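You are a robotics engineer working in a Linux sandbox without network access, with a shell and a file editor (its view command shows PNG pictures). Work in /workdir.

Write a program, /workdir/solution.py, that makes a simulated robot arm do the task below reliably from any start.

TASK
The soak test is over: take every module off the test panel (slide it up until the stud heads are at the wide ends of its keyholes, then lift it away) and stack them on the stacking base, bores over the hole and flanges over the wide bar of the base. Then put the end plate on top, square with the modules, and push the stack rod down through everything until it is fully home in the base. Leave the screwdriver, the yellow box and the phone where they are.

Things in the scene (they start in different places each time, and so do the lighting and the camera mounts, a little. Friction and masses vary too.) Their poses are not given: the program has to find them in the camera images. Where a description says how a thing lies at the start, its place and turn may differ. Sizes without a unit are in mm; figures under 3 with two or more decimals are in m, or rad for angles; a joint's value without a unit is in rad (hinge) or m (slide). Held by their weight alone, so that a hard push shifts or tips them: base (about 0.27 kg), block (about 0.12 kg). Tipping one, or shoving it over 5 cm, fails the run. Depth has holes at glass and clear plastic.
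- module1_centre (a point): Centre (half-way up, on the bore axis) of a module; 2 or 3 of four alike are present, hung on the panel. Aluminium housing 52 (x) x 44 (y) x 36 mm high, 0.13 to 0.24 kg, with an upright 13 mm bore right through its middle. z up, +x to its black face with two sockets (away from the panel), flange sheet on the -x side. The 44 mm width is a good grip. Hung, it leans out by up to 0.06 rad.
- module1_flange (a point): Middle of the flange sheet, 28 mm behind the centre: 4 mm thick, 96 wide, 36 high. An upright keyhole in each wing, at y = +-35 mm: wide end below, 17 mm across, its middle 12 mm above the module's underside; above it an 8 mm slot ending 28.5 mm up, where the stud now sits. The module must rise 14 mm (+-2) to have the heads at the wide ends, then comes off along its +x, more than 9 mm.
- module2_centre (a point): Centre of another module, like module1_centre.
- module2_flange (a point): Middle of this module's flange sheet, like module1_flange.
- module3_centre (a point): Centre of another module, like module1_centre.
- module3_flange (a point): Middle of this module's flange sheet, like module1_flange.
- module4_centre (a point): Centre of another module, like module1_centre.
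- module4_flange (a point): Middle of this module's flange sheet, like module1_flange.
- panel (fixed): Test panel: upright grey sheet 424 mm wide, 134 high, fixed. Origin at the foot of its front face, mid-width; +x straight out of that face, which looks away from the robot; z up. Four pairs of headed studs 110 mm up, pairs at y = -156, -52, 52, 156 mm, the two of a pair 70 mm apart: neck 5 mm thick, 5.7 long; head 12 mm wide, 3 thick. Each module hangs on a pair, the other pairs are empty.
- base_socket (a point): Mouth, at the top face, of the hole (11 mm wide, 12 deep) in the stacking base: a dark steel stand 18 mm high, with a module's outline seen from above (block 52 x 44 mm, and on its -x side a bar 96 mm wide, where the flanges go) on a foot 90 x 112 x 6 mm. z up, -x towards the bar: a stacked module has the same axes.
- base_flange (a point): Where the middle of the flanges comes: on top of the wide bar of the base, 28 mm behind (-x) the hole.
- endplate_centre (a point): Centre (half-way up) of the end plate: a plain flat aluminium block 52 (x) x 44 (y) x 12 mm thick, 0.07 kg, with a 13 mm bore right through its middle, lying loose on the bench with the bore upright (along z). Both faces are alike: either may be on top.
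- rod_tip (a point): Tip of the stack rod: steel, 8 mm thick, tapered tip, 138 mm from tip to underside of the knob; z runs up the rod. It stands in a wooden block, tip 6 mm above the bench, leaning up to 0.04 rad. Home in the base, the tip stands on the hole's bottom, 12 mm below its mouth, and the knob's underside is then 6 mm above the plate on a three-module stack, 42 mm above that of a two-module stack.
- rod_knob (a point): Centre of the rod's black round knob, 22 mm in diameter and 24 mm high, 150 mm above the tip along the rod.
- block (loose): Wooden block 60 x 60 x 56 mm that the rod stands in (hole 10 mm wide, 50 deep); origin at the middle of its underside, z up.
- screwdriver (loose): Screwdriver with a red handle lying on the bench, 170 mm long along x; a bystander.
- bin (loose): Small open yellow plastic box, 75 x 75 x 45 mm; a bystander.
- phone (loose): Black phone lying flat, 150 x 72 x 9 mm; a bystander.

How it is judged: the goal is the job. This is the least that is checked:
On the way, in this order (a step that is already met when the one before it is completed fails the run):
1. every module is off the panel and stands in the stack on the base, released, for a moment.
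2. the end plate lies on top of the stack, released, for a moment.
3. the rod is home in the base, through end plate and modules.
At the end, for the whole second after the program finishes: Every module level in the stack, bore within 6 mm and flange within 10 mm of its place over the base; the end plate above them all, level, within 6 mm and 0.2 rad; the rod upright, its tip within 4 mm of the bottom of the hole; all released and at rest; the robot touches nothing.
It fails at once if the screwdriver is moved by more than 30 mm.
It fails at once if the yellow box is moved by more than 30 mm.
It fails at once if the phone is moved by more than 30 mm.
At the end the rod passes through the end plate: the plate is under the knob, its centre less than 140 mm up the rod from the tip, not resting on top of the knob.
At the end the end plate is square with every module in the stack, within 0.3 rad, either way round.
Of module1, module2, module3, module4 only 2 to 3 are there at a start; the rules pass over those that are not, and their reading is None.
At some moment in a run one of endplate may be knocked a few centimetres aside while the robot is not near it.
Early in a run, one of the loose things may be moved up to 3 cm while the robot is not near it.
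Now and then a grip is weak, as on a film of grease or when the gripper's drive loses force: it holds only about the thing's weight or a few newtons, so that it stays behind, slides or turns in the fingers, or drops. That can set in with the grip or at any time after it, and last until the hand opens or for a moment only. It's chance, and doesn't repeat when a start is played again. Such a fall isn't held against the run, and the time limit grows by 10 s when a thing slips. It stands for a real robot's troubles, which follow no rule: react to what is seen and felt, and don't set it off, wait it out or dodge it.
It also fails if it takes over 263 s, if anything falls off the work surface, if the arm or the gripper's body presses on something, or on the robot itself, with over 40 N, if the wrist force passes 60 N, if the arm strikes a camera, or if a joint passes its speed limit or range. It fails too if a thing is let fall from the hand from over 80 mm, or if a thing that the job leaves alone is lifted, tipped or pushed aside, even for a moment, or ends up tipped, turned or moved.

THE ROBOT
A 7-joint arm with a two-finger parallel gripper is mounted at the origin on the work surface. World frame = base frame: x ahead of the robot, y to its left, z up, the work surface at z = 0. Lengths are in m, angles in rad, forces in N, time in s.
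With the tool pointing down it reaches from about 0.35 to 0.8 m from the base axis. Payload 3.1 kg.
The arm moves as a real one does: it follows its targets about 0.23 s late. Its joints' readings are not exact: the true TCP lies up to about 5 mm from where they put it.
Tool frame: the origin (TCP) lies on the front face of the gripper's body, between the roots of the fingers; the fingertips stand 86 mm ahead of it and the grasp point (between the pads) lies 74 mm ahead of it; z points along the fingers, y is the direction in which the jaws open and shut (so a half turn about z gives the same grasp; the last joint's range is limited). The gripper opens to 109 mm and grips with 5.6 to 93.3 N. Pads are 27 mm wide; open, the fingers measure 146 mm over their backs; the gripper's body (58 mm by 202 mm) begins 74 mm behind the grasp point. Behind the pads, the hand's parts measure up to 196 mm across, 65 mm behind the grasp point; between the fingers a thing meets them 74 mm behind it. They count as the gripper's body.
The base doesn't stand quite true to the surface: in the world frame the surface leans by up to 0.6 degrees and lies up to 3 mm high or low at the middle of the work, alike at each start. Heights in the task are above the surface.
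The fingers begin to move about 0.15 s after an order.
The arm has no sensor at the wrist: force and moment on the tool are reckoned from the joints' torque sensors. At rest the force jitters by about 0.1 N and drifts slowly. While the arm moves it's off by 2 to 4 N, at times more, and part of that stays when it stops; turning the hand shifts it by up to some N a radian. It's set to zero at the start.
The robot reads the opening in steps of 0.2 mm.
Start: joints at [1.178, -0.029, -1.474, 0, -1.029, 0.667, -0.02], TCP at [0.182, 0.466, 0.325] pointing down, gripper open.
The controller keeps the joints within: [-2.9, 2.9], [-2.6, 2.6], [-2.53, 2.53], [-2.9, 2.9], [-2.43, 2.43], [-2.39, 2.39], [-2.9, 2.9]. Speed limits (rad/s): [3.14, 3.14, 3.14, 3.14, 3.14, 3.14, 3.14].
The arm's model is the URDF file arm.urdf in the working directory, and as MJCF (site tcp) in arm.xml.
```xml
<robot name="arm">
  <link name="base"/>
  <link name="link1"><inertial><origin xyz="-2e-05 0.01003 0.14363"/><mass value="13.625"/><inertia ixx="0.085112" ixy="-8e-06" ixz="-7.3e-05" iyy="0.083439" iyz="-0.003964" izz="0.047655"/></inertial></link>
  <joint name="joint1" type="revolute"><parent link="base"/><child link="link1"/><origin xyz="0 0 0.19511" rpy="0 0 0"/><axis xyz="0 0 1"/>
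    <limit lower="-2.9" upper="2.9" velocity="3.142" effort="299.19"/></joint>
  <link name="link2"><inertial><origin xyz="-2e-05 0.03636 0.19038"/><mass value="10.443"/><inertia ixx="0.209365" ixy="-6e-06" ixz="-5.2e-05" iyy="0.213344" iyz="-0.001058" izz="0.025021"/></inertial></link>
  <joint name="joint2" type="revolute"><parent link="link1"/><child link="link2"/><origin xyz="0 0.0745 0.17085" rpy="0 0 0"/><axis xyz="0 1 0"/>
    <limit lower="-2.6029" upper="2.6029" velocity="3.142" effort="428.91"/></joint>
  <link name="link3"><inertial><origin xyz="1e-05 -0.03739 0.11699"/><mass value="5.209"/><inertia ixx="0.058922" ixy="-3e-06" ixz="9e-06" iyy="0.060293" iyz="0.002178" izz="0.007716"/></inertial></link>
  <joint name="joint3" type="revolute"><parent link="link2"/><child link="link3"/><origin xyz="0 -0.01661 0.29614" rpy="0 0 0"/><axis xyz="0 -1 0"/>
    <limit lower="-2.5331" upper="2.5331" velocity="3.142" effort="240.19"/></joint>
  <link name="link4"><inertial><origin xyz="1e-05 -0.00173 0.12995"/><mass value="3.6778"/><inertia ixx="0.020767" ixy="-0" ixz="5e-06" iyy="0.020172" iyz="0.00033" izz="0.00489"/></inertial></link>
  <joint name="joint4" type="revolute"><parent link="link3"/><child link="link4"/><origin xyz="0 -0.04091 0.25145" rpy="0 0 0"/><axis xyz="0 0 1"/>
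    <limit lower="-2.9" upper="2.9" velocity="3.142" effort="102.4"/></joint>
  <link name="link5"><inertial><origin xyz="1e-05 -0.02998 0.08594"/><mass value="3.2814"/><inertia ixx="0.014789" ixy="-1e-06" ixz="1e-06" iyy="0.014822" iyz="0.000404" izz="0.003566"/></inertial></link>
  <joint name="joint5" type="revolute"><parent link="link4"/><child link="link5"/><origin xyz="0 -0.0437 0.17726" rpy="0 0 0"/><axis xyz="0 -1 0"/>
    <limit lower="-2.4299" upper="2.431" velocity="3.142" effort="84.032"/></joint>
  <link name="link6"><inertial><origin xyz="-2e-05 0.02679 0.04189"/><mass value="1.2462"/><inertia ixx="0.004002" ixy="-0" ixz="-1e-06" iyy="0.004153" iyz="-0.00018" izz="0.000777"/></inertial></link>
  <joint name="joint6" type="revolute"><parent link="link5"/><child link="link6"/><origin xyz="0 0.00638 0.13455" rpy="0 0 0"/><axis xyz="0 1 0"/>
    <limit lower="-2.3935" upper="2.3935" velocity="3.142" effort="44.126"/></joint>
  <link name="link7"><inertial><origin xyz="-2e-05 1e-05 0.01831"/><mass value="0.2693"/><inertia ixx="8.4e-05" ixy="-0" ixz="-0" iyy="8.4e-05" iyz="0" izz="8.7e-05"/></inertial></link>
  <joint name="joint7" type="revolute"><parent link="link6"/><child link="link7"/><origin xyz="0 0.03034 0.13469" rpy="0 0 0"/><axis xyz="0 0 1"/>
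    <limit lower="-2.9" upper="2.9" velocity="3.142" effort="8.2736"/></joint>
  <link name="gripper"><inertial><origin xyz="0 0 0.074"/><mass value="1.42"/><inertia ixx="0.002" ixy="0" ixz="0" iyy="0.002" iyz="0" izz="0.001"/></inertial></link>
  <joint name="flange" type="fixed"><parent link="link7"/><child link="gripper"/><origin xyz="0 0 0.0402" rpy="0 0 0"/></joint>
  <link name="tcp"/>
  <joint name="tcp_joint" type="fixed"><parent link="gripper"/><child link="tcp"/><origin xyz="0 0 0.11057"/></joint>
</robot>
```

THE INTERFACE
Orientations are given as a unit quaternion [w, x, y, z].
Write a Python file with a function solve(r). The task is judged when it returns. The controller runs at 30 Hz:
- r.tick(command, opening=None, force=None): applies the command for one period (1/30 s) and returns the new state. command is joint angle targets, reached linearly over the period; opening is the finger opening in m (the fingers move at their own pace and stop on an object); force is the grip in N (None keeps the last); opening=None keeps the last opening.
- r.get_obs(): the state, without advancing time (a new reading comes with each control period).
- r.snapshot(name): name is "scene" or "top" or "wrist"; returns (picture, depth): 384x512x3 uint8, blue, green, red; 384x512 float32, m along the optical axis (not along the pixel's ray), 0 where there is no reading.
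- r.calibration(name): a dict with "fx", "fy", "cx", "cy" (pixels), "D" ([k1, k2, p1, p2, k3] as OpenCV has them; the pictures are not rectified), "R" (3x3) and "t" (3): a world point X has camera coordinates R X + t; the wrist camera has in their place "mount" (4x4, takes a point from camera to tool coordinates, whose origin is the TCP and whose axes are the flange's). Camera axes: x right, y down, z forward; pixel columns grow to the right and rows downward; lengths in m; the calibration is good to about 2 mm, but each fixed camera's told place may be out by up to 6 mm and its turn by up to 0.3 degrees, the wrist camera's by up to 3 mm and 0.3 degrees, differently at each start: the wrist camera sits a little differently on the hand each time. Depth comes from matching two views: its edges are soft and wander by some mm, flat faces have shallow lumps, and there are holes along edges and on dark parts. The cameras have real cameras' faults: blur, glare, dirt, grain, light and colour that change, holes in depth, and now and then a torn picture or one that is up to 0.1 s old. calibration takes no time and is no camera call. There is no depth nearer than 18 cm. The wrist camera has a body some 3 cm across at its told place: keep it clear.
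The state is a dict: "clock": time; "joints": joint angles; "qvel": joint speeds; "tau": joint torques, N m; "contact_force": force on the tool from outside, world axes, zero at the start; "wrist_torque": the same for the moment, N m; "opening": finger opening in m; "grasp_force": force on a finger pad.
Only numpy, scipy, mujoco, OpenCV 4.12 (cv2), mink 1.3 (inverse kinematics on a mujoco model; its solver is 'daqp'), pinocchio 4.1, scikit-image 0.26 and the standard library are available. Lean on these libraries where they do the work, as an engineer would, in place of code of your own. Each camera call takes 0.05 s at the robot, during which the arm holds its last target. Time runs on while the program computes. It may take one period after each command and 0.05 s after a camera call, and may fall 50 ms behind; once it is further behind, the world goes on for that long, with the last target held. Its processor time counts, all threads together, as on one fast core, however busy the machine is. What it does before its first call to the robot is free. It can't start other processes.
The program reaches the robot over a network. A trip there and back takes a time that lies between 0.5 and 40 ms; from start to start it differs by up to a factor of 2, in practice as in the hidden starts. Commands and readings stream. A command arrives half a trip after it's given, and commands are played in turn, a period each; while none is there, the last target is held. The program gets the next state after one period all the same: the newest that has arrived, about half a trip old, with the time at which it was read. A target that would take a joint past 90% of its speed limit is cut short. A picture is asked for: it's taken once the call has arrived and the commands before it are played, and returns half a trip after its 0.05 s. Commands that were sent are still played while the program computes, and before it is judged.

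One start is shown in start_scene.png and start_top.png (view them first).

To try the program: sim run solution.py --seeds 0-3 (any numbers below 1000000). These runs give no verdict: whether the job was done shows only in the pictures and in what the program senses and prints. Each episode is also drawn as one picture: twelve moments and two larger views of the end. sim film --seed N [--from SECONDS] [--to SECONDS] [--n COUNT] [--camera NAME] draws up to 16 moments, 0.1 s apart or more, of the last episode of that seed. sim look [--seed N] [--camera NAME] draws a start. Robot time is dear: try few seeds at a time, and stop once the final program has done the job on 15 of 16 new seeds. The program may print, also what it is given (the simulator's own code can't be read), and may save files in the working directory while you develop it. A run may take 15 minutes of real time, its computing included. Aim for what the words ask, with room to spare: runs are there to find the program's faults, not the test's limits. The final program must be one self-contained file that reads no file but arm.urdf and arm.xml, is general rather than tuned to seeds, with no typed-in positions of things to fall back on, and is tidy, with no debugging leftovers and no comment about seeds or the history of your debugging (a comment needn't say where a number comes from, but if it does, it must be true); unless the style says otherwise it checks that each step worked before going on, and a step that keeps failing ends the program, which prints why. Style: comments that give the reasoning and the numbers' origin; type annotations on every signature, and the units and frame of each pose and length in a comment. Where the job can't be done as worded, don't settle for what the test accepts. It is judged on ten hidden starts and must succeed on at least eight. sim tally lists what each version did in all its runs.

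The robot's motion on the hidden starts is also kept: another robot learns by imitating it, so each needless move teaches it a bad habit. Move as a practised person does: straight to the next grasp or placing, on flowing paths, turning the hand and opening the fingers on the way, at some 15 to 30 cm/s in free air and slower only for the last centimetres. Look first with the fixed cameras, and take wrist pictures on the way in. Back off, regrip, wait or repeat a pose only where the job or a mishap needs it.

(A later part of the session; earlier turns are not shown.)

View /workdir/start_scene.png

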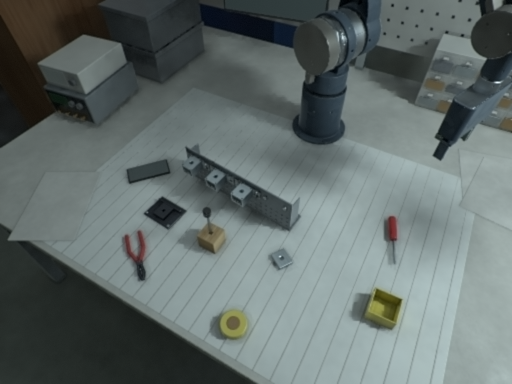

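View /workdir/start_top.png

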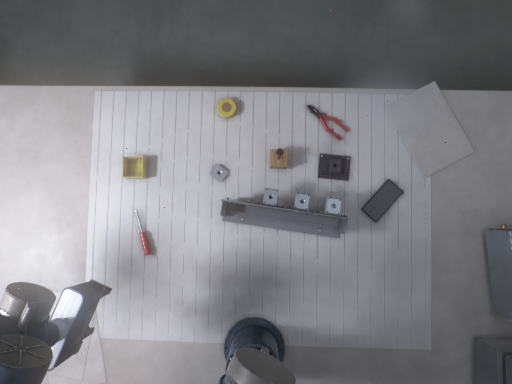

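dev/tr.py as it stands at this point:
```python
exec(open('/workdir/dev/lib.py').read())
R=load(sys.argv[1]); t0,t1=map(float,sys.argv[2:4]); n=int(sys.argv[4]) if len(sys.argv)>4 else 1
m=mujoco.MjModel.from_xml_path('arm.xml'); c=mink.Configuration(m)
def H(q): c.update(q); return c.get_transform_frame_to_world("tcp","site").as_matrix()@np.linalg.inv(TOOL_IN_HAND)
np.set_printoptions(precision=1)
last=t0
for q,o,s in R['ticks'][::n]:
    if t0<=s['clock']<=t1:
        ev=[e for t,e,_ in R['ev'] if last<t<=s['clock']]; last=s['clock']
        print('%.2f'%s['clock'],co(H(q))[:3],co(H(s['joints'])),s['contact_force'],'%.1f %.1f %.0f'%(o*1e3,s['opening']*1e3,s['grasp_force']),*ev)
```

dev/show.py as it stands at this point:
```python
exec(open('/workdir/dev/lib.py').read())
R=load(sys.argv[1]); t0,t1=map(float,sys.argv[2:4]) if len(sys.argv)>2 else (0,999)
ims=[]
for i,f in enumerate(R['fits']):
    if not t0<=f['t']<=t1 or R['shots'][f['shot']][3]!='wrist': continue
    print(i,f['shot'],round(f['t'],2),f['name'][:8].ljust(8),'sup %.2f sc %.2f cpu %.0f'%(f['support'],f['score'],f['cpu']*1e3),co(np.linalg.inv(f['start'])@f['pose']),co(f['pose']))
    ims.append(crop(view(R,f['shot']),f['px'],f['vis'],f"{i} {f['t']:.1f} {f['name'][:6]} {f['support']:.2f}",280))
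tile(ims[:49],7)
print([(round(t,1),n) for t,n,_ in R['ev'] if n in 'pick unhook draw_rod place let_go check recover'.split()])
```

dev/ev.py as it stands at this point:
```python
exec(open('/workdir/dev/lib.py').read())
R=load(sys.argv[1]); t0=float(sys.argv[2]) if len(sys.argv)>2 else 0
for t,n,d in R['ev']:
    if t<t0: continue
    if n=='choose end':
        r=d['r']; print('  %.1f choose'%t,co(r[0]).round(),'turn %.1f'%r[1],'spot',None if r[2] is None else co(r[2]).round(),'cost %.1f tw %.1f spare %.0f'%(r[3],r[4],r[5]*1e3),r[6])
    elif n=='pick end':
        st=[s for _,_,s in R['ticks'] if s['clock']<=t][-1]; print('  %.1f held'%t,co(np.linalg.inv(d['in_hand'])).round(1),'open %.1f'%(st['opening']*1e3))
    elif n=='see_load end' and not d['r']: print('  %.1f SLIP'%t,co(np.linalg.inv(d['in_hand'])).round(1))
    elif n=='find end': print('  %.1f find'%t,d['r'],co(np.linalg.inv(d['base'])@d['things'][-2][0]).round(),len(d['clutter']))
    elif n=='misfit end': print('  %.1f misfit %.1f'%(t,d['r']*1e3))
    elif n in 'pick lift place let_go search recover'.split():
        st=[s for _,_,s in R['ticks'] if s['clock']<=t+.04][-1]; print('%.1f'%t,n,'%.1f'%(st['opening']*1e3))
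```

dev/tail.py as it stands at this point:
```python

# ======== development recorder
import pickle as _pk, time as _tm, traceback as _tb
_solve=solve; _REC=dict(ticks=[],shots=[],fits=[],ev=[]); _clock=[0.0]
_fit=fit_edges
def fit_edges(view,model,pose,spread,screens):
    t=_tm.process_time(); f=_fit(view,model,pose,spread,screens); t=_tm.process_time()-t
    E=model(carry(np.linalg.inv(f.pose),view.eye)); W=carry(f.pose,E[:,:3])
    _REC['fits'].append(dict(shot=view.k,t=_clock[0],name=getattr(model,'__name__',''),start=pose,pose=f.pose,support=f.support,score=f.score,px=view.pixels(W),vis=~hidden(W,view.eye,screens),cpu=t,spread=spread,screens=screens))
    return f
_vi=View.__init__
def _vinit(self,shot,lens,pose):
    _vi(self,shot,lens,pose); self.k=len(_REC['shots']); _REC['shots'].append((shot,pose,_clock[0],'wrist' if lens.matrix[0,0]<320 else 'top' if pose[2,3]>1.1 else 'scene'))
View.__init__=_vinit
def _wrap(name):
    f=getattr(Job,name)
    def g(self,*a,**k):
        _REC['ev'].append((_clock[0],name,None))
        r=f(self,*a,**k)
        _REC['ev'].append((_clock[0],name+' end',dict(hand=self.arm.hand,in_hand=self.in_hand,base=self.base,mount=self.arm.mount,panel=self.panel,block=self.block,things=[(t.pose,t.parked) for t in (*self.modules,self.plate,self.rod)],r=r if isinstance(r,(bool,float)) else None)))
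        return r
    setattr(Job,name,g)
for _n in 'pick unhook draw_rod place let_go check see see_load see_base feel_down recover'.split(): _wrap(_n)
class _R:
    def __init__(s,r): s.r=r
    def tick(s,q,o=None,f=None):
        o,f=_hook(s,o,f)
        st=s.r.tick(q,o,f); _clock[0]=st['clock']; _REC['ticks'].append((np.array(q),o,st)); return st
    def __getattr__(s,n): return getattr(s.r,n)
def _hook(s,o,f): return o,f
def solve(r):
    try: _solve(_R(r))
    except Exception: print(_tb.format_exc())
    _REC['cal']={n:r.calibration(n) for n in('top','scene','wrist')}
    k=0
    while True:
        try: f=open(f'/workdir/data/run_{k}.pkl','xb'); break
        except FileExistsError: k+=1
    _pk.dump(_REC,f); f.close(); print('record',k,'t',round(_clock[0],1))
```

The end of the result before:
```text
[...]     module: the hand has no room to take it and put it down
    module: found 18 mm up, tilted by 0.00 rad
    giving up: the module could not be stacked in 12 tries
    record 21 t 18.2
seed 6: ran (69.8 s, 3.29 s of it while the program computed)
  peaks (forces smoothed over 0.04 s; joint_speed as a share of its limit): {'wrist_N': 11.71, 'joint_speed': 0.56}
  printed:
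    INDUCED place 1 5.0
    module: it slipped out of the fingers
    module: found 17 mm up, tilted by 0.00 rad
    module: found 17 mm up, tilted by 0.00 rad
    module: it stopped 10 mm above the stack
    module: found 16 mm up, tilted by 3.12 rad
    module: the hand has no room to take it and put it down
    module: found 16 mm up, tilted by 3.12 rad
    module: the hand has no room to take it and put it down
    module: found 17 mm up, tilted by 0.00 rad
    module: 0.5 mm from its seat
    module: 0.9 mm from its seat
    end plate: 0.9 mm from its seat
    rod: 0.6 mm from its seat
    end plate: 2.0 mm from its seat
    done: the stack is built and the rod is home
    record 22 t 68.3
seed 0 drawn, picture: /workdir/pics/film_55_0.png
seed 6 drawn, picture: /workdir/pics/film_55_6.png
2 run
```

```bash
cd /workdir && python3 dev/ev.py 22 4 | head -70; python3 - <<'E'
exec(open('/workdir/dev/lib.py').read())
ims=[]
for k in (21,22):
    R=load(k)
    for t,n,d in R['ev']:
        if n=='find end' and len(ims)<(3 if k==21 else 9):
            i=max(i for i,s in enumerate(R['shots']) if s[2]<=t); v=view(R,i)
            F=[f for f in R['fits'] if f['shot']==i and f['name']=='<lambda>']
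            print(k,t,[(round(f['support'],2),round(f['score'],2),round(f['pose'][2,2],1),round(yaw_of(f['pose']),1)) for f in F])
            f=max(F,key=lambda f:f['score']); ims.append(crop(v,f['px'],f['vis'],f'{k} {t:.1f}',480))
tile(ims,4)
E
```

View /workdir/pics/v.png

```text
  4.6 SLIP [ 0.6 -0.4  2.6  0.  -1.5  0. ]
5.0 place 43.9
5.7 recover 28.0
5.7 let_go 28.0
6.4 search 68.1
  7.5 find True [  -9. -169.  -11. 1649.    6.   -5.] 2
7.5 pick 99.9
  7.5 choose [  0.   0.   2.   0. 550.   0.] turn 0.0 spot [552.  52.  18.  41.   5.  12.] cost 7.8 tw 0.0 spare 24 False
  9.1 choose [  0.   0.   2.   0. 550.   0.] turn 0.0 spot [552.  52.  18.  41.   5.  12.] cost 7.3 tw 0.0 spare 24 False
  11.2 held [  0.6  -0.1   2.6   0.  549.2  -0. ] open 43.9
11.2 lift 43.9
11.2 place 43.9
14.7 let_go 43.9
15.3 search 68.1
  16.8 find True [  -8. -169.  -12. 1652.    7.   -4.] 3
16.8 pick 99.9
  16.8 choose [  0.   0.   2.   0. 300.   0.] turn 0.0 spot None cost 2.1 tw 0.0 spare 24 True
  18.4 choose [  0.   0.   2.   0. 300.   0.] turn 0.0 spot None cost 1.8 tw 0.0 spare 24 True
  21.1 held [  0.4   0.2   2.5   0.  299.4   0. ] open 43.9
21.1 lift 43.9
21.1 place 43.9
  23.7 SLIP [  0.4   0.2   2.5   0.  299.4   0. ]
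  24.3 SLIP [  0.4   0.2   2.5   0.  299.4   0. ]
24.4 recover 43.9
24.4 lift 43.9
  25.8 choose [  0.   0.   2.   0. 300.   0.] turn 0.0 spot [630. 315.  21.  40.   5.  12.] cost 6.9 tw 0.0 spare 24 False
25.8 place 43.9
29.2 let_go 43.9
29.9 search 68.1
  31.1 find True [  -9. -169.  -11. 1650.    6.   -5.] 2
31.1 pick 99.9
  31.1 choose [  0.   0.   2.   0. 300.   0.] turn 0.0 spot None cost inf tw 0.0 spare 24 False
31.1 recover 99.9
31.1 let_go 99.9
32.3 search 105.9
  33.0 find True [  -9. -169.  -11. 1650.    6.   -5.] 2
33.0 pick 99.9
  33.0 choose [  0.   0.   2.   0. 300.   0.] turn 0.0 spot None cost inf tw 0.0 spare 24 False
33.0 recover 99.9
33.0 let_go 99.9
34.2 search 105.9
  34.9 find True [ -10. -169.  -11. 1651.    6.   -4.] 2
34.9 pick 99.9
  34.9 choose [ 0.  0.  2.  0. -0.  0.] turn 0.0 spot None cost 0.1 tw 0.0 spare 24 False
  36.8 choose [ 0.  0.  2.  0. -0.  0.] turn 0.0 spot None cost 0.0 tw 0.0 spare 24 False
  38.5 held [ 0.3 -0.2  2.6  0.  -0.5  0. ] open 43.9
38.5 lift 43.9
38.5 place 43.9
  39.8 SLIP [ 0.3 -0.2  2.6  0.  -0.5  0. ]
  40.4 SLIP [ 0.3 -0.2  2.6  0.  -0.5  0. ]
  40.5 SLIP [ 0.3 -0.2  2.6  0.  -0.5  0. ]
40.9 let_go 43.9
  41.6 misfit 0.5
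41.6 pick 68.1
  41.6 choose [ 0.  0.  2.  0. -0.  0.] turn 0.0 spot None cost 0.2 tw 0.0 spare 24 False
  43.1 choose [ 0.  0.  2.  0. -0.  0.] turn 0.0 spot None cost 0.1 tw 0.0 spare 24 False
  44.3 held [ 0.6 -0.3  2.6  0.  -1.3 -0. ] open 43.9
44.3 lift 43.9
  45.0 SLIP [ 0.6 -0.3  2.6  0.  -1.3 -0. ]
45.4 place 43.9
  46.7 SLIP [ 0.6 -0.3  2.6  0.  -1.3 -0. ]
  47.2 SLIP [ 0.6 -0.3  2.6  0.  -1.3 -0. ]
47.9 let_go 43.9
  48.6 misfit 0.9
48.6 pick 68.1
  48.6 choose [    0.     0.     8. -1571.     0.     0.] turn 3.1 spot None cost 1.9 tw 0.0 spare 24 False
  49.9 choose [   0.    0.    8. 1571.   -0.    0.] turn 0.0 spot None cost 1.9 tw 0.0 spare 24 False
  53.1 held [   0.5    0.4    6.7 1570.8    0.     0. ] open 51.8
53.1 lift 51.8
53.1 place 51.8
21 7.8083 [(0.6, 0.57, np.float64(1.0), -0.0), (0.62, 0.58, np.float64(-1.0), -0.0), (0.6, 0.57, np.float64(1.0), -0.0), (0.62, 0.58, np.float64(-1.0), -0.0), (0.6, 0.57, np.float64(1.0), -0.0), (0.62, 0.58, np.float64(-1.0), -0.0), (0.62, 0.58, np.float64(-1.0), -0.0), (0.6, 0.57, np.float64(1.0), -0.0), (0.62, 0.58, np.float64(-1.0), -0.0), (0.6, 0.57, np.float64(1.0), -0.0), (0.6, 0.59, np.float64(-1.0), -0.0), (0.6, 0.57, np.float64(1.0), -0.0)]
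21 9.9167 [(0.6, 0.56, np.float64(-1.0), -0.0), (0.42, 0.48, np.float64(-1.0), 3.1), (0.51, 0.53, np.float64(1.0), 3.1), (0.67, 0.58, np.float64(1.0), -0.0), (0.72, 0.63, np.float64(1.0), -0.0), (0.42, 0.48, np.float64(-1.0), 3.1), (0.66, 0.61, np.float64(-1.0), -0.0), (0.62, 0.56, np.float64(-1.0), -0.0), (0.42, 0.48, np.float64(-1.0), 3.1), (0.51, 0.53, np.float64(1.0), 3.1), (0.67, 0.59, np.float64(1.0), -0.0), (0.61, 0.56, np.float64(-1.0), -0.0), (0.42, 0.48, np.float64(-1.0), 3.1), (0.51, 0.53, np.float64(1.0), 3.1), (0.67, 0.59, np.float64(1.0), -0.0), (0.43, 0.48, np.float64(-1.0), 3.1), (0.6, 0.56, np.float64(-1.0), -0.0), (0.67, 0.58, np.float64(1.0), -0.0), (0.53, 0.53, np.float64(1.0), 3.1), (0.43, 0.48, np.float64(-1.0), 3.1), (0.6, 0.56, np.float64(-1.0), -0.0), (0.67, 0.58, np.float64(1.0), -0.0), (0.53, 0.53, np.float64(1.0), 3.1), (0.21, 0.22, np.float64(0.9), -1.8), (0.31, 0.27, np.float64(-0.9), -1.8), (0.38, 0.33, np.float64(-0.4), -2.1), (0.27, 0.28, np.float64(-0.8), -2.5), (0.25, 0.24, np.float64(0.8), -2.5)]
21 12.0917 [(0.56, 0.55, np.float64(-1.0), -0.0), (0.61, 0.57, np.float64(1.0), -0.0), (0.62, 0.58, np.float64(1.0), -0.0), (0.57, 0.56, np.float64(-1.0), -0.0), (0.62, 0.6, np.float64(-1.0), -0.0), (0.68, 0.61, np.float64(1.0), -0.0), (0.58, 0.56, np.float64(-1.0), -0.0), (0.63, 0.58, np.float64(1.0), -0.0), (0.58, 0.56, np.float64(-1.0), -0.0), (0.63, 0.59, np.float64(1.0), -0.0), (0.63, 0.58, np.float64(1.0), -0.0), (0.58, 0.56, np.float64(-1.0), -0.0)]
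22 7.5417 [(0.66, 0.55, np.float64(-1.0), -0.1), (0.67, 0.56, np.float64(1.0), -0.1), (0.69, 0.58, np.float64(1.0), -0.1), (0.72, 0.58, np.float64(-1.0), -0.1), (0.72, 0.58, np.float64(1.0), -0.1), (0.74, 0.58, np.float64(-1.0), -0.1), (0.72, 0.58, np.float64(1.0), -0.1), (0.74, 0.58, np.float64(-1.0), -0.1), (0.66, 0.55, np.float64(-1.0), -0.1), (0.67, 0.56, np.float64(1.0), -0.1), (0.69, 0.56, np.float64(-1.0), -0.1), (0.68, 0.57, np.float64(1.0), -0.1)]
22 16.8167 [(0.7, 0.55, np.float64(1.0), 0.0), (0.63, 0.52, np.float64(-1.0), 0.0), (0.64, 0.51, np.float64(-1.0), 0.0), (0.7, 0.55, np.float64(1.0), 0.0), (0.65, 0.53, np.float64(-1.0), -0.0), (0.69, 0.55, np.float64(1.0), 0.0), (0.7, 0.55, np.float64(1.0), 0.0), (0.66, 0.52, np.float64(-1.0), -0.0), (0.7, 0.55, np.float64(1.0), 0.0), (0.61, 0.52, np.float64(-1.0), -0.0), (0.65, 0.52, np.float64(-1.0), -0.0), (0.69, 0.55, np.float64(1.0), 0.0)]
22 31.1083 [(0.68, 0.64, np.float64(-1.0), 0.0), (0.72, 0.64, np.float64(1.0), 0.0), (0.74, 0.65, np.float64(-1.0), 0.0), (0.75, 0.64, np.float64(1.0), 0.0), (0.74, 0.65, np.float64(-1.0), 0.0), (0.74, 0.64, np.float64(1.0), 0.0), (0.77, 0.67, np.float64(-1.0), 0.0), (0.76, 0.66, np.float64(1.0), 0.0), (0.72, 0.64, np.float64(-1.0), 0.0), (0.75, 0.64, np.float64(1.0), 0.0), (0.74, 0.64, np.float64(1.0), 0.0), (0.75, 0.67, np.float64(-1.0), 0.0)]
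22 33.0417 [(0.7, 0.64, np.float64(-1.0), 0.0), (0.71, 0.63, np.float64(1.0), 0.0), (0.7, 0.64, np.float64(-1.0), 0.0), (0.71, 0.63, np.float64(1.0), 0.0), (0.71, 0.64, np.float64(-1.0), 0.0), (0.71, 0.63, np.float64(1.0), 0.0), (0.72, 0.64, np.float64(-1.0), 0.0), (0.71, 0.64, np.float64(1.0), 0.0), (0.7, 0.64, np.float64(-1.0), 0.0), (0.71, 0.63, np.float64(1.0), 0.0), (0.71, 0.64, np.float64(-1.0), 0.0), (0.71, 0.63, np.float64(1.0), 0.0)]
22 34.9417 [(0.77, 0.64, np.float64(1.0), 0.0), (0.78, 0.65, np.float64(-1.0), 0.0), (0.78, 0.64, np.float64(1.0), 0.0), (0.76, 0.65, np.float64(-1.0), 0.0), (0.78, 0.64, np.float64(1.0), 0.0), (0.77, 0.65, np.float64(-1.0), 0.0), (0.78, 0.65, np.float64(1.0), 0.0), (0.76, 0.65, np.float64(-1.0), 0.0), (0.77, 0.65, np.float64(1.0), 0.0), (0.77, 0.65, np.float64(-1.0), 0.0), (0.78, 0.65, np.float64(-1.0), 0.0), (0.77, 0.64, np.float64(1.0), 0.0)]
```

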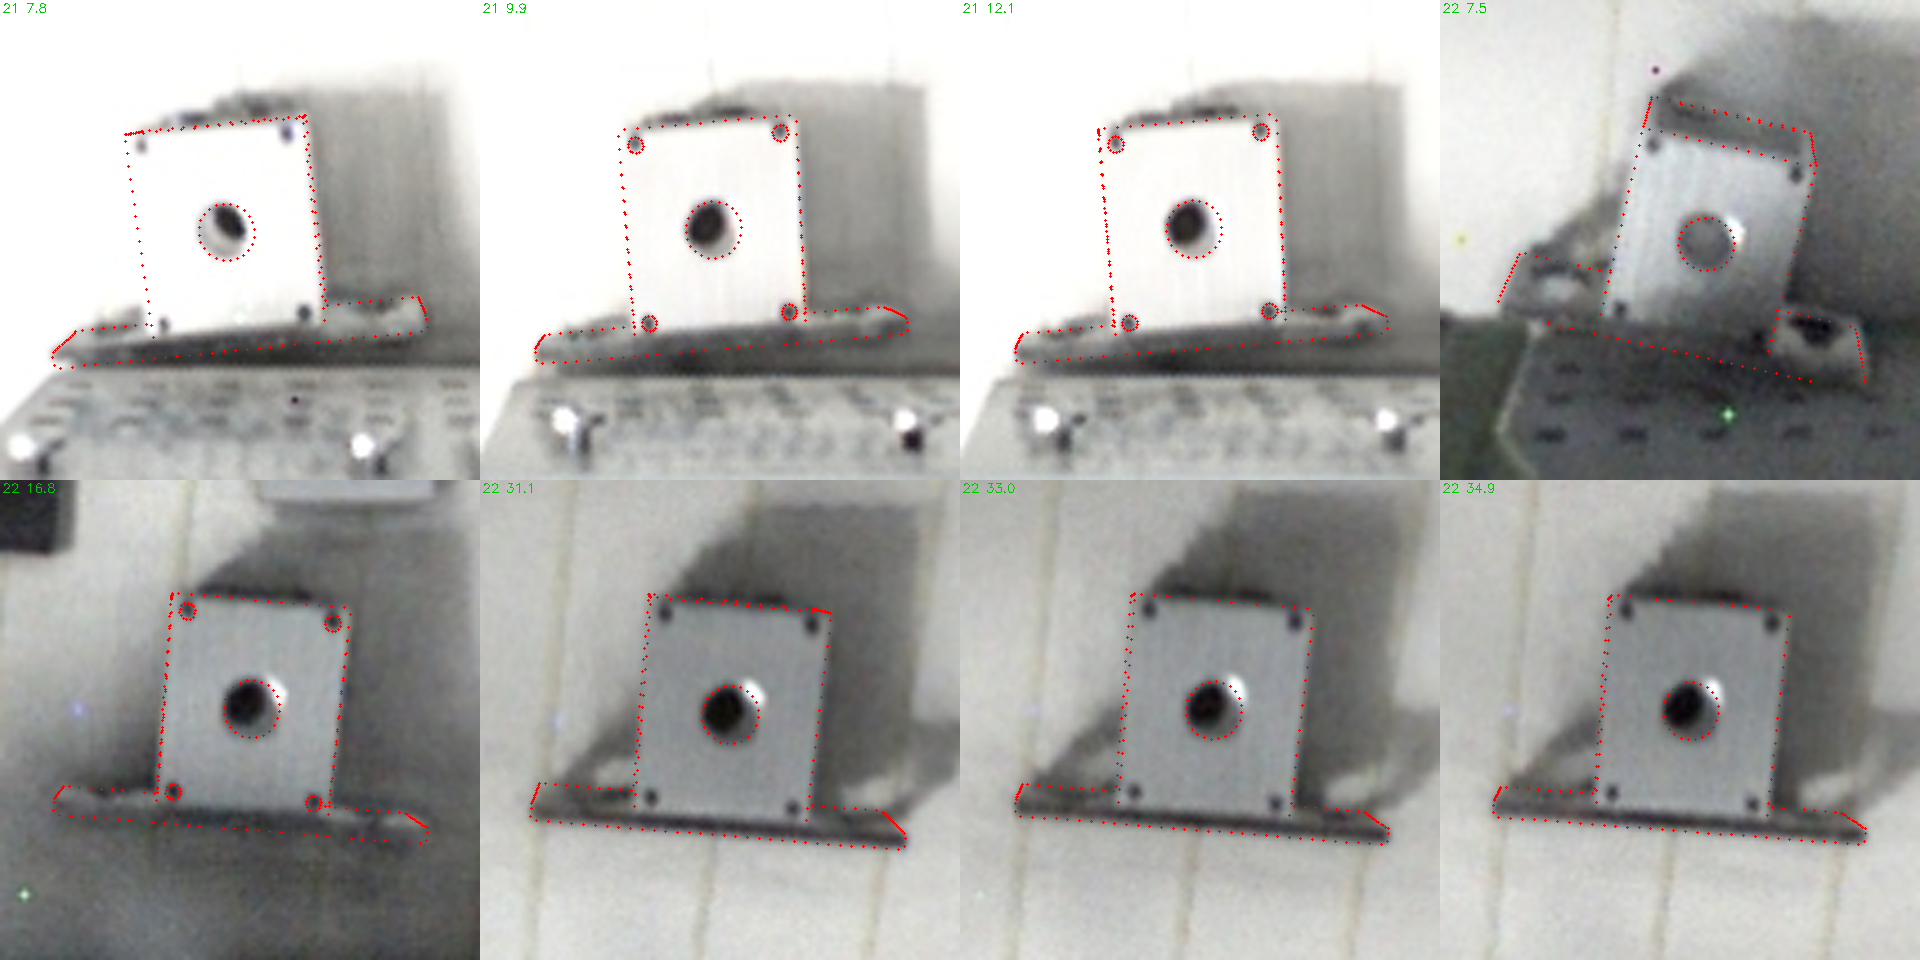

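```bash
cd /workdir && sed -i 's/isinstance(r,(bool,float))/isinstance(r,(bool,float,np.bool_))/' dev/tail.py; python3 dev/tr.py 22 13.6 14.9 2 | cut -c1-150; python3 dev/tr.py 22 23.3 24.7 1 | cut -c1-150; python3 dev/show.py 22 21 25 | cut -c1-170
```

```text
13.62 [553.1  44.9  65.8] [547.6  80.5  93.5  16.7 555.2  15.3] [ 0.6 -5.7 -3.2] 0.0 43.9 25
13.69 [552.5  48.   60.4] [549.1  67.7  84.5  26.1 556.5  14.1] [ 0.8 -6.6 -3.7] 0.0 43.9 25
13.76 [551.9  51.3  55.1] [550.2  58.7  76.5  32.2 557.3  13.3] [ 1.1 -6.8 -3.4] 0.0 43.9 25
13.82 [551.8  51.8  49.3] [551.   54.7  69.6  37.7 556.9  13.7] [ 0.4 -6.3 -3.1] 0.0 43.9 25
13.95 [551.8  51.8  44.7] [552.3  54.   59.4  46.1 554.1  15.3] [ 0.6 -5.  -3.4] 0.0 43.9 25
14.02 [551.8  51.8  42.6] [552.4  53.2  55.1  47.  553.9  14.8] [ 0.9 -5.7 -3.3] 0.0 43.9 25
14.08 [551.8  51.8  41.4] [552.4  52.7  51.2  47.5 553.8  14.2] [ 0.8 -5.7 -3.5] 0.0 43.9 25
14.15 [551.8  51.9  39. ] [552.1  52.9  47.8  48.5 554.4  14.5] [ 0.8 -4.9 -3.2] 0.0 43.9 25
14.22 [551.8  51.9  35.8] [551.9  52.6  45.1  48.5 554.8  14.4] [ 0.5 -4.6 -3.1] 0.0 43.9 25
14.33 [551.8  51.9  32.9] [552.3  52.5  40.6  48.6 553.6  13.9] [ 1.2 -4.5 -3.2] 0.0 43.9 25 feel_down
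14.40 [551.7  52.   30.1] [552.   52.5  38.1  48.7 554.3  14. ] [ 1.  -4.5 -3.3] 0.0 43.9 25
14.47 [551.7  52.   27.4] [551.9  52.4  35.7  48.4 554.7  14. ] [ 0.7 -4.6 -3.1] 0.0 43.9 25
14.53 [551.7  52.   24.8] [552.   52.5  33.3  48.5 554.4  14. ] [ 0.5 -4.7 -2.9] 0.0 43.9 25
14.60 [551.7  52.1  23.2] [552.   52.4  30.8  48.4 554.4  14. ] [ 0.1 -4.3 -2.8] 0.0 43.9 25
14.67 [551.7  52.1  22.8] [551.8  52.2  28.2  48.  554.9  13.8] [ 0.7 -4.8 -2.6] 0.0 43.9 25
14.73 [551.7  52.1  22.6] [551.2  52.1  26.4  49.6 556.7  14.8] [ 3.2 -4.9  5. ] 0.0 43.9 25 feel_down end place end let_go
14.80 [551.2  52.1  26.4] [550.6  52.   26.3  49.3 558.8  14.6] [ 0.8 -4.8  5.4] 68.0 43.9 25
14.87 [551.2  52.1  26.4] [550.6  52.1  26.3  49.3 558.8  14.6] [ 1.  -5.   5.7] 68.0 43.9 25
23.32 [628.5 163.6  96.7] [601.1 122.6 123.2  44.6 305.3  14.5] [ 0.8 -6.4 -2.4] 0.0 43.9 25
23.36 [631.7 168.3  92.8] [605.5 128.9 119.2  44.4 305.3  14.3] [ 0.5 -6.5 -1.6] 0.0 43.9 25
23.39 [633.5 171.   89.4] [609.8 135.2 115.1  44.4 305.1  14.1] [ 1.  -5.4 -1.2] 0.0 43.9 25
23.43 [634.  171.8  86.2] [614.  141.4 110.9  44.5 304.9  14.1] [ 1.3 -4.8 -1.4] 0.0 43.9 25
23.46 [633.4 170.9  83.4] [617.8 147.3 106.5  44.9 304.8  14.1] [ 3.1 -4.6 -1.4] 0.0 43.9 25
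23.49 [632.2 169.2  80.7] [620.9 152.7 102.   45.5 305.   14.3] [ 1.8 -4.3 -1.9] 0.0 43.9 25
23.52 [631.  167.6  78. ] [623.2 157.2  97.5  46.1 305.8  14.3] [ 2.2 -4.  -2.6] 0.0 43.9 25
23.56 [630.3 166.6  75.2] [624.7 160.6  93.2  46.5 307.   14.2] [ 2.1 -3.3 -3.1] 0.0 43.9 25
23.59 [630.  166.3  72.2] [625.4 163.   89.2  46.5 308.5  13.9] [ 1.8 -3.4 -2.3] 0.0 43.9 25
23.62 [630.  166.3  69.4] [625.8 164.3  85.6  46.1 309.7  13.4] [ 1.5 -4.2 -2.1] 0.0 43.9 25
23.66 [630.  166.3  66.8] [626.1 164.9  82.7  45.3 310.6  12.9] [ 1.6 -4.3 -2.2] 0.0 43.9 25 see_load
23.74 [630.  166.4  64.7] [627.5 164.8  78.   42.6 309.5  12.1] [ 0.7 -5.2 -2.3] 0.0 43.9 25 see_load end see_base
23.77 [630.  166.4  63.1] [628.7 164.9  76.6  41.9 307.   12.3] [ 1.1 -5.5 -1.7] 0.0 43.9 25
23.81 [630.  166.4  61.9] [629.8 165.2  75.3  41.7 304.3  12.7] [ 1.2 -4.8 -1.5] 0.0 43.9 25 see_base end
23.84 [630.  166.4  60.8] [630.5 165.6  73.8  41.7 302.5  13. ] [ 1.7 -4.  -1.7] 0.0 43.9 25
23.88 [630.  166.3  59.8] [630.8 165.8  72.2  41.6 301.7  13.1] [ 1.6 -4.3 -2.1] 0.0 43.9 25
23.91 [630.2 165.9  58.7] [630.8 165.7  70.4  41.4 301.9  13. ] [ 1.8 -4.9 -2.4] 0.0 43.9 25
23.94 [630.5 165.3  57.4] [630.7 165.5  68.5  41.  302.4  12.9] [ 1.9 -5.2 -2.7] 0.0 43.9 25
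23.98 [630.7 164.7  56.1] [630.4 165.4  66.6  40.6 303.2  12.7] [ 1.9 -5.5 -2.9] 0.0 43.9 25
24.01 [630.9 164.3  54.7] [630.3 165.4  64.9  40.5 303.8  12.8] [ 2.2 -5.1 -2.6] 0.0 43.9 25
24.04 [631.  164.   53.3] [630.1 165.7  63.2  41.3 304.1  13.2] [ 2.  -5.4 -2.5] 0.0 43.9 25
24.07 [631.  164.1  51.9] [630.2 165.9  61.7  42.  304.1  13.7] [ 2.1 -5.2 -2.2] 0.0 43.9 25
24.11 [630.9 164.3  50.4] [630.2 166.   60.2  42.8 304.1  14.2] [ 2.  -4.9 -2.1] 0.0 43.9 25
24.14 [630.8 164.5  49. ] [630.4 165.9  58.7  43.  303.9  14.6] [ 2.  -5.1 -2.1] 0.0 43.9 25
24.18 [630.8 164.7  47.5] [630.6 165.7  57.3  43.  303.7  14.7] [ 2.  -5.1 -1.8] 0.0 43.9 25
24.21 [630.8 164.7  46.1] [630.8 165.3  55.9  42.8 303.6  14.8] [ 1.8 -5.3 -1.9] 0.0 43.9 25 see_load
24.29 [630.8 164.7  44.8] [630.8 164.9  52.2  42.6 303.9  15. ] [ 2.5 -5.5 -2.3] 0.0 43.9 25 see_load end see_base
24.32 [630.7 164.7  43.6] [630.7 164.8  50.8  42.5 304.3  15. ] [ 2.7 -5.3 -2.5] 0.0 43.9 25
24.36 [630.7 164.7  42.8] [630.5 164.8  49.6  42.6 304.7  15. ] [ 2.6 -5.5 -2.5] 0.0 43.9 25 see_base end feel_down
24.39 [630.7 164.7  42.3] [630.3 164.8  48.9  42.3 305.7  14.9] [ 4.8 -5.8 12.8] 0.0 43.9 25 feel_down end recover lift lift end
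24.43 [630.3 164.8  48.9] [630.3 164.8  49.   42.6 305.7  15.1] [ 1.1 -5.7  3.9] 0.0 43.9 25
24.46 [630.3 164.8  49.2] [630.4 164.8  48.9  42.8 305.7  15.1] [ 2.9 -6.5 11.6] 0.0 43.9 25
24.49 [630.3 164.8  50.2] [630.4 164.8  48.9  42.7 305.7  15.1] [ 3.1 -6.3 12.1] 0.0 43.9 25
24.52 [630.3 164.8  52.3] [630.4 164.8  49.   42.6 305.7  15.2] [ 2.  -5.9  8.8] 0.0 43.9 25
24.56 [630.3 164.8  55.7] [630.4 164.8  48.9  42.7 305.7  15.1] [ 3.  -6.4 11.6] 0.0 43.9 25
24.59 [630.1 164.8  60.2] [630.4 164.8  48.9  42.7 305.7  15.1] [ 2.3 -6.6  8.3] 0.0 43.9 25
24.62 [629.2 164.6  66.1] [630.4 164.8  49.1  42.8 305.6  15.1] [ 2.4 -6.2  4.1] 0.0 43.9 25
24.66 [627.3 164.4  73.3] [630.3 164.8  49.2  42.8 305.3  15.2] [ 2.8 -5.8 -1.6] 0.0 43.9 25
24.69 [624.4 164.1  81.3] [630.  164.7  49.8  42.8 305.2  15.3] [ 3.9 -5.5 -4.5] 0.0 43.9 25
46 18 21.12 edges_th sup 0.76 sc 0.64 cpu 15 [-0.12 -0.2   0.    0.    0.    0.  ] [552.    52.49  20.18  46.55 303.53  16.03]
47 19 23.74 edges_th sup 0.47 sc 0.45 cpu 12 [ 1.61  0.74  0.    0.   -0.    0.  ] [627.57 165.68  82.19  45.29 310.57  12.86]
48 19 23.77 base_edg sup 0.68 sc 0.56 cpu 28 [-0.4  -2.09 -1.83  0.14  0.   -0.  ] [629.01 164.62  16.91  38.09   4.83  14.6 ]
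49 19 23.81 base_edg sup 0.65 sc 0.55 cpu 31 [-6.82  0.68 -1.81  0.25 -0.   -0.  ] [629.05 164.62  16.93  38.2    4.83  14.6 ]
50 20 24.29 edges_th sup 0.49 sc 0.46 cpu 15 [1.68 0.77 0.   0.   0.   0.  ] [632.35 166.17  55.39  42.82 303.6   14.8 ]
51 20 24.32 base_edg sup 0.69 sc 0.60 cpu 19 [-1.07 -0.43 -1.52  4.41 -0.   -0.  ] [629.13 164.41  17.15  42.57   4.75  14.59]
52 20 24.36 base_edg sup 0.67 sc 0.59 cpu 23 [-10.08  -0.08  -1.52   4.73  -0.    -0.  ] [629.17 164.39  17.14  42.89   4.75  14.59]
[(0.0, 'pick'), (3.8, 'lift'), (5.0, 'place'), (5.7, 'let_go'), (6.4, 'search'), (7.5, 'pick'), (11.2, 'lift'), (11.2, 'place'), (14.7, 'let_go'), (15.3, 'search'), (16.8
```

```bash
cd /workdir && python3 dev/tr.py 22 21.0 23.2 2 | cut -c1-150; python3 dev/tr.py 22 11.1 13.4 3 | cut -c1-150; sim film --seed 6 --from 20.5 --to 24.5 --n 12 --camera wrist
```

```text
21.00 [551.8  52.7  19.7] [552.1  52.7  20.2  46.6 303.5  16.1] [ 1.6 -4.9  0.2] 0.0 46.0 0
21.12 [551.8  52.7  19.7] [552.1  52.7  20.2  46.5 303.5  16. ] [ 2.1 -5.1  1.2] 0.0 43.9 25 pick end lift lift end place
21.19 [551.8  52.8  19.9] [552.1  52.7  20.1  46.5 303.5  16.1] [ 2.2 -5.3  1.6] 0.0 43.9 25
21.26 [551.9  53.   22.4] [552.1  52.7  20.1  46.5 303.5  16.1] [ 2.3 -5.2  1.7] 0.0 43.9 18
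21.32 [552.3  53.4  28.4] [552.   52.7  20.1  46.5 303.6  16.1] [ 2.3 -5.1  1.4] 0.0 43.9 18
21.39 [552.8  54.   35.9] [551.5  52.8  20.2  46.7 304.6  16.2] [ 2.9 -5.2 -1.6] 0.0 43.9 18
21.46 [553.2  54.5  42.4] [549.4  53.2  22.1  47.3 309.8  16.8] [ 0.9 -5.  -3.7] 0.0 43.9 18
21.52 [553.5  55.   48.3] [549.3  53.6  27.2  47.2 311.   16.7] [ 0.1 -4.6 -3.3] 0.0 43.9 18
21.59 [553.9  55.5  54.2] [551.9  54.   34.2  47.1 305.8  16.4] [ 1.7 -4.5 -3. ] 0.0 43.9 18
21.66 [554.3  55.9  60.1] [554.   54.5  41.2  47.  302.1  16.3] [ 2.8 -4.6 -2.4] 0.0 43.9 25
21.73 [554.6  56.4  66. ] [554.4  55.   47.5  47.  301.9  16.2] [ 2.  -4.8 -2.4] 0.0 43.9 25
21.79 [555.   56.9  71.9] [554.3  55.5  53.2  46.9 303.1  16.3] [ 2.  -5.2 -3.2] 0.0 43.9 25
21.86 [555.3  57.3  77.8] [554.2  55.9  58.7  46.9 304.   16.3] [ 2.1 -4.4 -3.6] 0.0 43.9 25
21.93 [555.7  57.8  83.7] [554.5  56.3  64.4  46.8 304.3  16.3] [ 1.5 -4.2 -3.6] 0.0 43.9 25
21.99 [556.1  58.3  89.6] [554.9  56.8  70.3  46.7 304.1  16.2] [ 1.8 -4.1 -4. ] 0.0 43.9 25
22.06 [556.4  58.7  95.5] [555.3  57.2  76.2  46.7 304.   16.2] [ 1.5 -4.1 -3.8] 0.0 43.9 25
22.12 [556.8  59.2 101.4] [555.7  57.7  82.1  46.7 304.   16.2] [ 0.8 -4.2 -3.3] 0.0 43.9 25
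22.19 [557.2  59.6 107.3] [556.1  58.1  88.   46.7 304.1  16.2] [ 1.2 -3.6 -2.9] 0.0 43.9 25
22.26 [557.5  60.1 113.2] [556.4  58.6  93.9  46.6 304.2  16.2] [ 1.6 -4.2 -3.2] 0.0 43.9 25
22.32 [557.9  60.6 119.1] [556.7  59.1  99.8  46.6 304.2  16.2] [ 0.5 -3.8 -3.1] 0.0 43.9 25
22.39 [558.2  61.  125. ] [557.1  59.5 105.7  46.7 304.2  16.2] [ 0.7 -4.4 -3.7] 0.0 43.9 25
22.46 [558.6  61.5 130.9] [557.5  60.  111.6  46.6 304.2  16.2] [ 0.8 -4.3 -3.8] 0.0 43.9 25
22.52 [559.   62.  136.8] [557.8  60.5 117.5  46.6 304.2  16.2] [ 0.5 -4.4 -4.1] 0.0 43.9 25
22.59 [559.3  62.4 142.7] [558.2  60.9 123.4  46.6 304.3  16.2] [ 0.5 -4.3 -4.4] 0.0 43.9 25
22.66 [559.7  62.9 148.6] [558.4  61.4 129.3  46.6 304.5  16.2] [ 0.8 -4.  -5.3] 0.0 43.9 25
22.73 [560.1  63.4 154.5] [558.6  61.8 135.2  46.6 304.9  16.2] [ 0.9 -3.8 -5.1] 0.0 43.9 25
22.79 [560.7  64.3 159.8] [558.7  62.3 141.1  46.6 305.5  16.2] [ 1.  -3.7 -4.3] 0.0 43.9 25
22.86 [564.6  69.9 159.8] [559.   62.8 146.9  46.4 305.8  16.1] [ 0.6 -3.7 -4.2] 0.0 43.9 25
22.93 [573.4  82.9 151.3] [560.5  63.8 152.4  45.3 304.5  15.5] [-0.2 -5.4 -2.9] 0.0 43.9 25
22.99 [584.4  98.9 139.3] [564.6  67.3 156.2  43.5 300.7  14.9] [-1.2 -6.3 -1.2] 0.0 43.9 25
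23.06 [594.  113.  129.5] [571.9  74.9 155.6  43.  295.5  14.9] [ 0.7 -6.7  0.5] 0.0 43.9 25
23.12 [602.7 125.8 121.3] [579.   85.9 149.2  44.  296.1  15.5] [ 1.7 -5.8 -1.8] 0.0 43.9 25
23.19 [611.4 138.6 113.1] [585.2  97.9 140.2  44.7 301.7  15.5] [ 1.1 -6.2 -2.3] 0.0 43.9 25
11.11 [493.  187.2  20.5] [493.5 187.2  21.1 -87.5 555.   18.9] [-0.  -5.3 -0.7] 0.0 46.0 0
11.26 [493.  187.2  20.5] [493.5 187.2  21.1 -87.7 554.9  18.8] [ 0.2 -5.1 -0.4] 0.0 43.9 25 pick end lift lift end place
11.36 [493.6 187.2  23.2] [493.4 187.2  21.1 -87.7 554.9  18.8] [ 0.3 -5.3 -0.4] 0.0 43.9 25
11.46 [496.  187.5  32.9] [493.3 187.2  21.1 -87.6 555.2  18.8] [ 0.  -5.2 -1.4] 0.0 43.9 25
11.56 [498.6 187.9  43.1] [493.2 187.2  23.4 -87.5 557.5  18.5] [ 0.7 -5.2 -5.2] 0.0 43.9 25
11.66 [500.8 188.1  51.8] [494.8 187.6  32.4 -87.2 558.9  17.9] [-0.3 -6.  -4.2] 0.0 43.9 25
11.76 [502.9 188.4  60.6] [498.5 188.3  42.  -86.5 555.   19.1] [ 0.7 -4.8 -3.5] 0.0 43.9 25
11.86 [505.1 188.7  69.4] [500.2 188.6  51.  -86.1 556.1  18.8] [ 0.2 -5.6 -3.9] 0.0 43.9 25
11.96 [507.3 188.9  78.2] [502.  188.9  59.3 -86.2 556.9  18.5] [ 0.1 -5.5 -4.9] 0.0 43.9 25
12.06 [509.5 189.2  87. ] [504.3 189.   67.8 -86.7 556.7  18.5] [-0.4 -5.1 -4.1] 0.0 43.9 25
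12.16 [511.7 189.5  95.7] [506.7 189.   76.6 -87.2 556.4  18.5] [-0.3 -5.5 -5. ] 0.0 43.9 25
12.26 [513.8 189.7 104.5] [509.  189.2  85.4 -87.4 556.3  18.6] [-0.1 -6.  -4.6] 0.0 43.9 25
12.36 [516.  190.  113.3] [511.2 189.5  94.1 -87.5 556.3  18.6] [-0.2 -6.6 -3.6] 0.0 43.9 25
12.46 [518.2 190.3 122.1] [513.4 189.7 102.9 -87.5 556.3  18.6] [-0.  -5.9 -3.4] 0.0 43.9 25
12.56 [520.4 190.5 130.9] [515.6 190.  111.6 -87.6 556.3  18.6] [ 0.9 -6.1 -3.2] 0.0 43.9 25
12.66 [522.6 190.8 139.6] [517.8 190.2 120.4 -87.6 556.3  18.6] [ 0.8 -6.4 -4.1] 0.0 43.9 25
12.76 [524.7 191.1 148.4] [520.  190.5 129.2 -87.6 556.3  18.6] [ 1.1 -6.3 -4.3] 0.0 43.9 25
12.86 [526.9 191.3 157.2] [522.2 190.8 138.  -87.6 556.2  18.6] [ 0.9 -5.5 -5.1] 0.0 43.9 25
12.96 [529.6 184.8 159.2] [524.4 191.  146.7 -87.1 556.1  18.8] [ 1.2 -5.  -4.7] 0.0 43.9 25
13.06 [533.6 160.4 143.4] [527.3 189.8 153.6 -80.4 553.9  22.3] [ 0.7 -3.2 -4.1] 0.0 43.9 25
13.16 [537.6 134.7 126.3] [531.5 179.2 152.7 -67.3 549.1  22.9] [ 0.9 -2.6 -2.1] 0.0 43.9 13
13.26 [541.5 112.6 112.7] [535.  159.6 142.7 -53.9 551.2  19.7] [ 1.1 -4.5 -2.4] 0.0 43.9 25
13.36 [545.3  90.5  99.2] [538.  138.4 129.5 -36.4 554.1  17.9] [ 0.6 -4.9 -3.5] 0.0 43.9 25
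picture: /workdir/pics/part_7_6.png
```

View /workdir/pics/part_7_6.png

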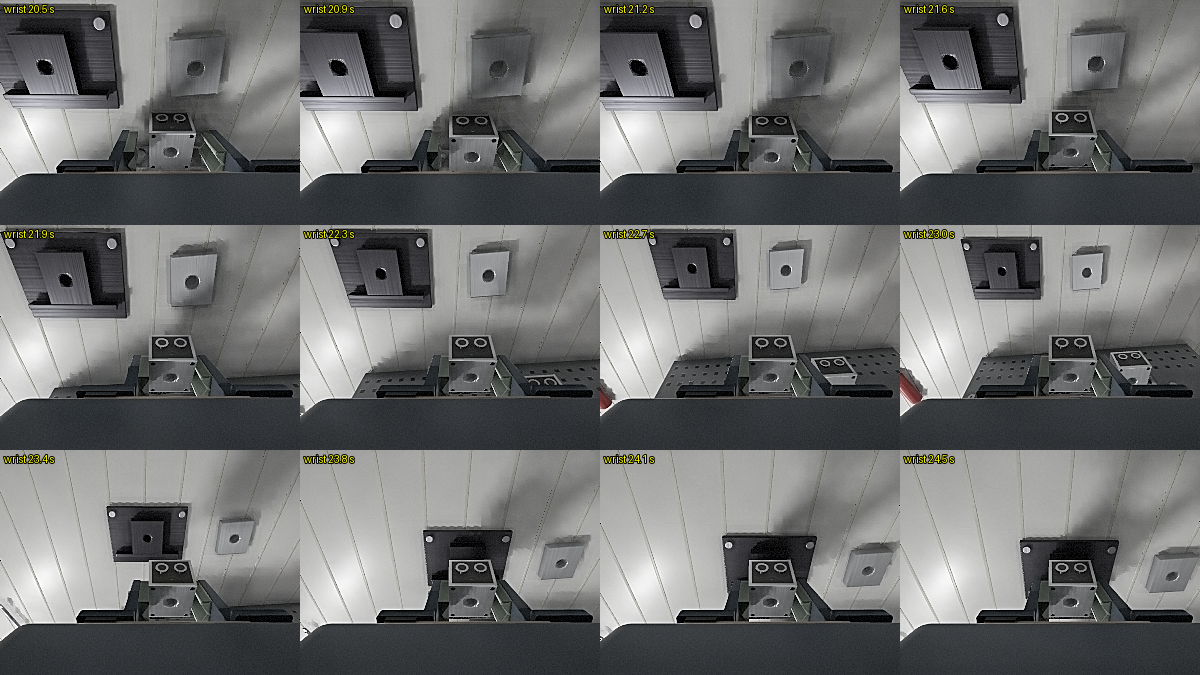

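```bash
cd /workdir && cat > dev/dips.py <<'E'
exec(open('/workdir/dev/lib.py').read())
n=0
for k in map(int,sys.argv[1:]):
    try: R=load(k)
    except Exception: continue
    T=np.array([(s['clock'],o,s['opening'],s['grasp_force']) for q,o,s in R['ticks']])
    i=0
    while i<len(T):
        if T[i,1]==0 and T[i,3]>2:
            j=i
            while j<len(T) and T[j,1]==0: j+=1
            S=T[i+2:j]; n+=1
            if len(S):
                full=20 if S[0,2]<.03 else 25; low=S[S[:,3]<full-1.0]
                if len(low): print(k,'grip at %.1f open %.1f'%(T[i,0],S[0,2]*1e3),'held %.1f'%(S[-1,0]-S[0,0]),'dip from +%.2f to +%.2f n %d'%(low[0,0]-T[i,0],low[-1,0]-T[i,0],len(low)),low[:12,3].round(),'end open %.1f'%(S[-1,2]*1e3))
            i=j
        i+=1
print(n,'grips')
E
python3 dev/dips.py $(seq 1 22)
```

```text
1 grip at 26.6 open 21.5 held 6.4 dip from +3.17 to +3.24 n 3 [9. 7. 6.] end open 21.5
10 grip at 18.1 open 67.2 held 4.7 dip from +0.07 to +0.20 n 5 [0. 1. 2. 2. 2.] end open 43.8
11 grip at 31.6 open 43.8 held 0.4 dip from +0.18 to +0.48 n 10 [14.  6.  4.  4.  4.  4.  4.  4.  4.  0.] end open 34.6
13 grip at 32.4 open 21.5 held 7.0 dip from +1.19 to +7.15 n 176 [13. 11. 11. 11. 11. 11. 11. 11. 11. 11. 11. 11.] end open 21.7
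15 grip at 39.7 open 58.3 held 5.4 dip from +0.07 to +5.52 n 158 [23. 23. 23. 23. 23. 23. 23. 23. 23. 23. 23. 23.] end open 58.3
17 grip at 19.8 open 49.5 held 3.8 dip from +0.12 to +3.92 n 110 [22. 22. 22. 22. 22. 22. 22. 21. 21. 21. 21. 21.] end open 49.5
19 grip at 12.0 open 43.9 held 2.0 dip from +0.19 to +2.08 n 54 [19.  7.  5.  5.  5.  5.  5.  5.  5.  5.  5.  5.] end open 43.9
19 grip at 25.2 open 51.8 held 0.4 dip from +0.19 to +0.52 n 11 [19.  6.  3.  3.  3.  3.  3.  3.  3.  0.  0.] end open 36.6
20 grip at 32.8 open 43.8 held 9.0 dip from +0.83 to +0.89 n 3 [19.  7.  5.] end open 43.6
22 grip at 11.1 open 43.9 held 3.5 dip from +2.02 to +2.05 n 2 [13. 10.] end open 43.9
22 grip at 21.0 open 43.9 held 8.1 dip from +0.19 to +0.56 n 12 [21. 18. 18. 18. 18. 18. 18. 18. 18. 18. 18. 18.] end open 43.9
103 grips
```

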